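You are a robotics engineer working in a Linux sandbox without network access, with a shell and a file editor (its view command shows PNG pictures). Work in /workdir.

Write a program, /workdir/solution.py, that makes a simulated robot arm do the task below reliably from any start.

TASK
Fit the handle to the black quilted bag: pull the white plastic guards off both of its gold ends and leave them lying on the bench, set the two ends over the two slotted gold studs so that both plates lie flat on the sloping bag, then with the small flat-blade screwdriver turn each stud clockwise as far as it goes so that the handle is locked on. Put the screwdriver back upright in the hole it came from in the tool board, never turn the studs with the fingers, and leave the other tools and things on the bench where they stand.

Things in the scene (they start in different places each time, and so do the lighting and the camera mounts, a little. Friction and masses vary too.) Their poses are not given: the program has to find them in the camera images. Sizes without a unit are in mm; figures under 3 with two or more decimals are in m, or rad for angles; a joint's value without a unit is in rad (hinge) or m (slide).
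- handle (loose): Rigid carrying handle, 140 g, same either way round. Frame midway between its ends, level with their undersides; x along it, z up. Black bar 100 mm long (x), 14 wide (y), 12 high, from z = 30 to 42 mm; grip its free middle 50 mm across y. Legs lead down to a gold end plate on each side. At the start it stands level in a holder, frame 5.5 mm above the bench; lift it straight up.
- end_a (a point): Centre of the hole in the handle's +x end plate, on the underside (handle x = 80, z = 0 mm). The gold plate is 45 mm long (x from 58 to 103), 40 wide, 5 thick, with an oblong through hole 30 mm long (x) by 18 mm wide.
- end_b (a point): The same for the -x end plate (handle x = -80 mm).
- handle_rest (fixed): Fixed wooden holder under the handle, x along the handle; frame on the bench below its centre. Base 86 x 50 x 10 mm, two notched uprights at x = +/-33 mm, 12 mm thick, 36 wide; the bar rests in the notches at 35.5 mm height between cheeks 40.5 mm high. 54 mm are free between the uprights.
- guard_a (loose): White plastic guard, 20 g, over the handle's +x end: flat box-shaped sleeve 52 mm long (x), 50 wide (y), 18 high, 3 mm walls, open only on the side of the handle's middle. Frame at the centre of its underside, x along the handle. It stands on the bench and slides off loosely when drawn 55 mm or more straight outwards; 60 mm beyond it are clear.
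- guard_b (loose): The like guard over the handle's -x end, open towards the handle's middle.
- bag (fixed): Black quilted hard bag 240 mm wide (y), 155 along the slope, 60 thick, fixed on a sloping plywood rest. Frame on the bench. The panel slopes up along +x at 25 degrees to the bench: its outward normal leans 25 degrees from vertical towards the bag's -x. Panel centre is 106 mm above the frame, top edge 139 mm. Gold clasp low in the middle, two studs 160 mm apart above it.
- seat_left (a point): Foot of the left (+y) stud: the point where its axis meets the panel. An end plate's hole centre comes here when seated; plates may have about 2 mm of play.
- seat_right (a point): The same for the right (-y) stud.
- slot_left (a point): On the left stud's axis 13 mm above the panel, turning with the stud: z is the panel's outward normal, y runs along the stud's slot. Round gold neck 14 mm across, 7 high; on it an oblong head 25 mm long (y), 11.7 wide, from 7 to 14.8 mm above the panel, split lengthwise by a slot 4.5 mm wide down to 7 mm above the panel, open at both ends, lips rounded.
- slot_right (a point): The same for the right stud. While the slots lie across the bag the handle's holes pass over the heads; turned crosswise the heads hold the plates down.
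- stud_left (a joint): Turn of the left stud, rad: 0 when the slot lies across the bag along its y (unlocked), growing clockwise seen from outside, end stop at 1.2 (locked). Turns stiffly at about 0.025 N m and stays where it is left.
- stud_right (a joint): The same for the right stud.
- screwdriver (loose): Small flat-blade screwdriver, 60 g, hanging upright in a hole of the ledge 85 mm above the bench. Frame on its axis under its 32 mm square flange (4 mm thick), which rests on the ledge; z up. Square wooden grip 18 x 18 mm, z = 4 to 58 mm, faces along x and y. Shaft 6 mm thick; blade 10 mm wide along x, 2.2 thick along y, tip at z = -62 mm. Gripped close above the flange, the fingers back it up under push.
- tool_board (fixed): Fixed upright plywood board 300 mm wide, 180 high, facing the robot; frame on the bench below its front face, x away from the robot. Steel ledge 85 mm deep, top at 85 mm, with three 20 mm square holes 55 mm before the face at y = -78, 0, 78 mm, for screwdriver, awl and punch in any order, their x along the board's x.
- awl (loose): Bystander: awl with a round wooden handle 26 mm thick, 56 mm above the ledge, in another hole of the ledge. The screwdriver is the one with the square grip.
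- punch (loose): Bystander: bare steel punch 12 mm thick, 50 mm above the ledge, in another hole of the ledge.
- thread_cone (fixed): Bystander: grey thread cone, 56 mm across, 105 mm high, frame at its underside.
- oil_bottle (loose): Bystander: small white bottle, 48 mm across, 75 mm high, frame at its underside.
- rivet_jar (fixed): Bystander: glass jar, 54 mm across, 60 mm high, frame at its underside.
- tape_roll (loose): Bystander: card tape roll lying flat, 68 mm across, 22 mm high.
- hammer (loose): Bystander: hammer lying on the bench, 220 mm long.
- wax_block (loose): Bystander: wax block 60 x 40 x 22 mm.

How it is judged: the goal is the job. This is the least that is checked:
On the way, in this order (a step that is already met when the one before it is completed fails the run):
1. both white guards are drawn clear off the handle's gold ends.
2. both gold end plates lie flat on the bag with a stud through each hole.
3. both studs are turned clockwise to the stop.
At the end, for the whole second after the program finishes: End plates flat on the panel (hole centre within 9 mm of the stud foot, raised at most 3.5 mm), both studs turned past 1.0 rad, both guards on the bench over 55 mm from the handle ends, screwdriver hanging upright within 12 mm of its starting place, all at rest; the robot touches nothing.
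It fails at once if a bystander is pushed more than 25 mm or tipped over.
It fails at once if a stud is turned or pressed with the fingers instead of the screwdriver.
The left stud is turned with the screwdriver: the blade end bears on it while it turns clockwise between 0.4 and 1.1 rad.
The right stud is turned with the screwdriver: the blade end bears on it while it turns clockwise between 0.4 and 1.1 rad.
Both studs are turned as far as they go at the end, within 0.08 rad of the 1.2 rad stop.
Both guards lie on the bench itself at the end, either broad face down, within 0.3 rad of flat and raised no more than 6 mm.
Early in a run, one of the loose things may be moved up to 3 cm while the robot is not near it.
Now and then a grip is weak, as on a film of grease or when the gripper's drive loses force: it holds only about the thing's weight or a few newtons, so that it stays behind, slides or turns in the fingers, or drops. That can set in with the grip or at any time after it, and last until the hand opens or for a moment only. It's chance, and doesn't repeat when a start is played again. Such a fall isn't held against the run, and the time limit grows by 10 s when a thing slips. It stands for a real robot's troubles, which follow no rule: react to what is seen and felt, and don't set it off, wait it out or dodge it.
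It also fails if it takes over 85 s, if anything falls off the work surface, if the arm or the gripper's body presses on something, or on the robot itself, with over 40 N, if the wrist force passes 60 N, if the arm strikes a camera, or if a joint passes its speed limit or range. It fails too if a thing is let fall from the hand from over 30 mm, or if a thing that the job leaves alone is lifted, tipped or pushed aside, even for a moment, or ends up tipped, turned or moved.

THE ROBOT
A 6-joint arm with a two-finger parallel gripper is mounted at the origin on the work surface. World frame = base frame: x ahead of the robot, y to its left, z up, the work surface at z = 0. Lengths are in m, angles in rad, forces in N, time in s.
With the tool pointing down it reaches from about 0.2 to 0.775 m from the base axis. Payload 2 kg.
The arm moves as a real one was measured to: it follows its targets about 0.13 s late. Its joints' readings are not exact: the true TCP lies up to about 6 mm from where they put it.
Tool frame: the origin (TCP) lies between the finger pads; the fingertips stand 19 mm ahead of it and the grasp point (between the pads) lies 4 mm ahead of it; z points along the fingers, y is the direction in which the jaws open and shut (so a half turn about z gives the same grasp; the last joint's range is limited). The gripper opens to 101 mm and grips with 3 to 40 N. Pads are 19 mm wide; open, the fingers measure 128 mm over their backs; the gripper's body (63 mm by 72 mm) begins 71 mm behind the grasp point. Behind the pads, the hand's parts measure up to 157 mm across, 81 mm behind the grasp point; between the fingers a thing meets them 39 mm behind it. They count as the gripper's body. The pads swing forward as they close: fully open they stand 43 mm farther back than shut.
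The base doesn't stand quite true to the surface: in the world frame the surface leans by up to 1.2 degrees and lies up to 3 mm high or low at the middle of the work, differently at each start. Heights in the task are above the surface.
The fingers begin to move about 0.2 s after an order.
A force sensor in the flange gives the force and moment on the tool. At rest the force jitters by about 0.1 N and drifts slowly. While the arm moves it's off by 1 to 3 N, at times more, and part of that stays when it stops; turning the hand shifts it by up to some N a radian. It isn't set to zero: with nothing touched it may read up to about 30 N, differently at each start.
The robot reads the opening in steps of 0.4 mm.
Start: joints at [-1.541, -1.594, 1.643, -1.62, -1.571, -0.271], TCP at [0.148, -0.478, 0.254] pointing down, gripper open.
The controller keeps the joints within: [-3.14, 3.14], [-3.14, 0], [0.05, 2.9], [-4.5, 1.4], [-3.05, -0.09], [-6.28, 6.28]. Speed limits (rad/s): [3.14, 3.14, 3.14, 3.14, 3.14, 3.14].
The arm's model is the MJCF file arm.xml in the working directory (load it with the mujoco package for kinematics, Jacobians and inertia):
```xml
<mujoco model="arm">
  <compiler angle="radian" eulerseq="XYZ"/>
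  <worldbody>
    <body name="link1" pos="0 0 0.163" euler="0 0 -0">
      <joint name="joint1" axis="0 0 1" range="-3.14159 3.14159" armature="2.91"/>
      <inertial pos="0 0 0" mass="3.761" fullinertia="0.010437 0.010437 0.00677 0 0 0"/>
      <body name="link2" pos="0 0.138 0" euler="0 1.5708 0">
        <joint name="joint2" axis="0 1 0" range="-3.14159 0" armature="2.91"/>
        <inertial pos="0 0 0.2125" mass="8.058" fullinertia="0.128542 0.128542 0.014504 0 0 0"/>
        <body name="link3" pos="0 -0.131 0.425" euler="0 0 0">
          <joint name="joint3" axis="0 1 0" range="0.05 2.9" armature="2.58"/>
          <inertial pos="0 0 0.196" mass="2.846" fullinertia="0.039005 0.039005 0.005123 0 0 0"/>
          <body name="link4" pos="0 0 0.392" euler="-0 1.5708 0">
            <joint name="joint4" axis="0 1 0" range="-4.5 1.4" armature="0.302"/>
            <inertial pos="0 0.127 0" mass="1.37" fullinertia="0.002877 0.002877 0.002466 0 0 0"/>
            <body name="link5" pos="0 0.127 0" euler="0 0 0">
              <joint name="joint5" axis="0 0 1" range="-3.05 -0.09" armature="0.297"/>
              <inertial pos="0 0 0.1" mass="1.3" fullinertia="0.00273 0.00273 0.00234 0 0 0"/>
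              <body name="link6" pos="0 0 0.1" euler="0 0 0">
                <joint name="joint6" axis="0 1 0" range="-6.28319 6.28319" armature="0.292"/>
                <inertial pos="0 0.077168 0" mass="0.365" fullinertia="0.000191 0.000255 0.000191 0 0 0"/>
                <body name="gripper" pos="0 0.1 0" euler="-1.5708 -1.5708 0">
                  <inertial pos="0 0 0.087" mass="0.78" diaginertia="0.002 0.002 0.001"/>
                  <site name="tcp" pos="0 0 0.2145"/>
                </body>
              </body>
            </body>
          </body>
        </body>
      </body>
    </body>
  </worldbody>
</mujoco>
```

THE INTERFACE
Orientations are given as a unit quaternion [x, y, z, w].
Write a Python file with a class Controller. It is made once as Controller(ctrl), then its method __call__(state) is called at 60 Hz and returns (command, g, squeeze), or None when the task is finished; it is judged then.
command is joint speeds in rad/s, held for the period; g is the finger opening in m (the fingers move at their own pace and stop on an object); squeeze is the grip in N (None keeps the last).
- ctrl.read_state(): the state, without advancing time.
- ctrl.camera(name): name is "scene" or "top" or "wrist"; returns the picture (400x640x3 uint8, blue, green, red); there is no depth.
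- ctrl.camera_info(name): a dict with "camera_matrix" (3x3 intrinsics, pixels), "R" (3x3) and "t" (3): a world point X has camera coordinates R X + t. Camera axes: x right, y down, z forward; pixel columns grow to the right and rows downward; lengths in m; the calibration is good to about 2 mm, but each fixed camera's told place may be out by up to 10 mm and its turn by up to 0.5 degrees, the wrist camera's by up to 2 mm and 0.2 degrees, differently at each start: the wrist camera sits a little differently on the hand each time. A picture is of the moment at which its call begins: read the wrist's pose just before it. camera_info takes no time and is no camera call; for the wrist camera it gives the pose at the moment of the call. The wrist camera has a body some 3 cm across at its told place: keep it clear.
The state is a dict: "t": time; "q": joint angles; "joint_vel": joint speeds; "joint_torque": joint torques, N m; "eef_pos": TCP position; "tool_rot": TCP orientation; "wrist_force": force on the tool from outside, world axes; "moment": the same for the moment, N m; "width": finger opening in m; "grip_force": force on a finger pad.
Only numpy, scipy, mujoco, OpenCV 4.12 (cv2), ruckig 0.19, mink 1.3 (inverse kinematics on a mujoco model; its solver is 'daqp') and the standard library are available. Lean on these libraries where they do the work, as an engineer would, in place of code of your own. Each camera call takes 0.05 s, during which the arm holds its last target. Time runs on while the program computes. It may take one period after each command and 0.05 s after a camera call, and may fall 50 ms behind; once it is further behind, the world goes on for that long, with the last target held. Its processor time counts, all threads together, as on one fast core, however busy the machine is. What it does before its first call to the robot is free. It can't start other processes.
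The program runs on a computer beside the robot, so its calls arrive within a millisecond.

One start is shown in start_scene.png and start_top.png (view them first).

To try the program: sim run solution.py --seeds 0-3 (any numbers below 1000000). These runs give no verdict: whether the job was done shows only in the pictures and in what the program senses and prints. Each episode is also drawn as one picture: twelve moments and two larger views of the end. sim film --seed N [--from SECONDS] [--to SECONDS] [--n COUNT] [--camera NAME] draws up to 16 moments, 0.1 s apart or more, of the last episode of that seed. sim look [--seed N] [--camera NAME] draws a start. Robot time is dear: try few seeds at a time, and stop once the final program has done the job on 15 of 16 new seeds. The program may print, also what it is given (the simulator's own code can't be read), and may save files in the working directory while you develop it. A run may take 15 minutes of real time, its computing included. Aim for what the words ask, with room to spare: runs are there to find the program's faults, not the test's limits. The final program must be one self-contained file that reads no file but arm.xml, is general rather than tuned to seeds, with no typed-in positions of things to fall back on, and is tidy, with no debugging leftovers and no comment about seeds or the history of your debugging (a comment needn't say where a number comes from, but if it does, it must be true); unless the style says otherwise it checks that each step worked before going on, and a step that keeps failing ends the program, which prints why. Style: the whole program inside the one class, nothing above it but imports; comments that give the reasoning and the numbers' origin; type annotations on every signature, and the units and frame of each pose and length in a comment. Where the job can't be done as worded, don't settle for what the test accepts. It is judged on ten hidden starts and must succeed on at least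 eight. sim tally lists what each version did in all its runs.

```bash
cd /workdir; ls -la; cat arm.xml | head -5; sim --help; nproc; python -c "import sys; print(sys.version)"; pip list 2>/dev/null
```

View /workdir/start_scene.png

View /workdir/start_top.png

```text
total 652
drwxr-xr-x  3 agent agent   4096 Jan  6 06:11 .
drwxr-xr-x 23 root  root    4096 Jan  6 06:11 ..
-rw-r--r--  1 agent agent   1909 Jan  1  1970 arm.xml
drwxr-xr-x  2 agent agent   4096 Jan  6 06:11 pics
-rw-r--r--  1 agent agent 346360 Jan  1  1970 start_scene.png
-rw-r--r--  1 agent agent 302172 Jan  1  1970 start_top.png
<mujoco model="arm">
  <compiler angle="radian" eulerseq="XYZ"/>
  <worldbody>
    <body name="link1" pos="0 0 0.163" euler="0 0 -0">
      <joint name="joint1" axis="0 0 1" range="-3.14159 3.14159" armature="2.91"/>
usage: sim [-h] {run,look,film,tally} ...

positional arguments:
  {run,look,film,tally}

options:
  -h, --help            show this help message and exit
4
3.13.15 (main, Aug  5 2026, 12:25:43) [GCC 15.3.0]
```

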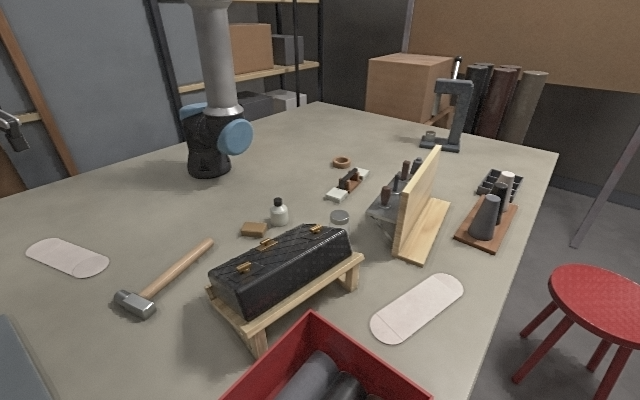

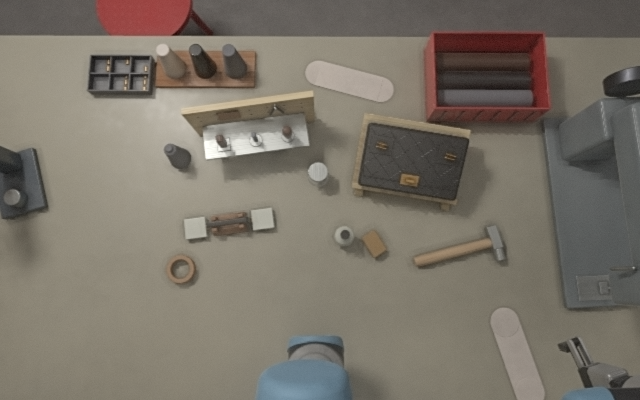

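```bash
cd /workdir; for c in run look film tally; do sim $c --help; done; ls pics; for s in 1 2 3 4 5 6; do sim look --seed $s --camera top; done; sim look --seed 1 --camera wrist; ls pics
```

```text
usage: sim run [-h] [--seeds SEEDS] [--film] program

positional arguments:
  program

options:
  -h, --help     show this help message and exit
  --seeds SEEDS
  --film
usage: sim look [-h] [--seed SEED] [--camera CAMERA]

options:
  -h, --help       show this help message and exit
  --seed SEED
  --camera CAMERA
usage: sim film [-h] [--seed SEED] [--from START] [--to STOP] [--n N]
                [--camera CAMERA]

options:
  -h, --help       show this help message and exit
  --seed SEED
  --from START
  --to STOP
  --n N
  --camera CAMERA
usage: sim tally [-h] [program]

positional arguments:
  program

options:
  -h, --help  show this help message and exit
picture: /workdir/pics/look_1.png
picture: /workdir/pics/look_2.png
picture: /workdir/pics/look_3.png
picture: /workdir/pics/look_4.png
picture: /workdir/pics/look_5.png
picture: /workdir/pics/look_6.png
picture: /workdir/pics/look_7.png
look_1.png
look_2.png
look_3.png
look_4.png
look_5.png
look_6.png
look_7.png
```

```bash
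cd /workdir; python -c "
import cv2,numpy as np
im=[cv2.imread(f'pics/look_{i}.png') for i in range(1,8)]
print([i.shape for i in im])
cv2.imwrite('m.png',np.vstack([np.hstack(im[i:i+2]) for i in (0,2,4)]))"
```

View /workdir/m.png

View /workdir/pics/look_7.png

```text
[(400, 640, 3), (400, 640, 3), (400, 640, 3), (400, 640, 3), (400, 640, 3), (400, 640, 3), (400, 640, 3)]
```

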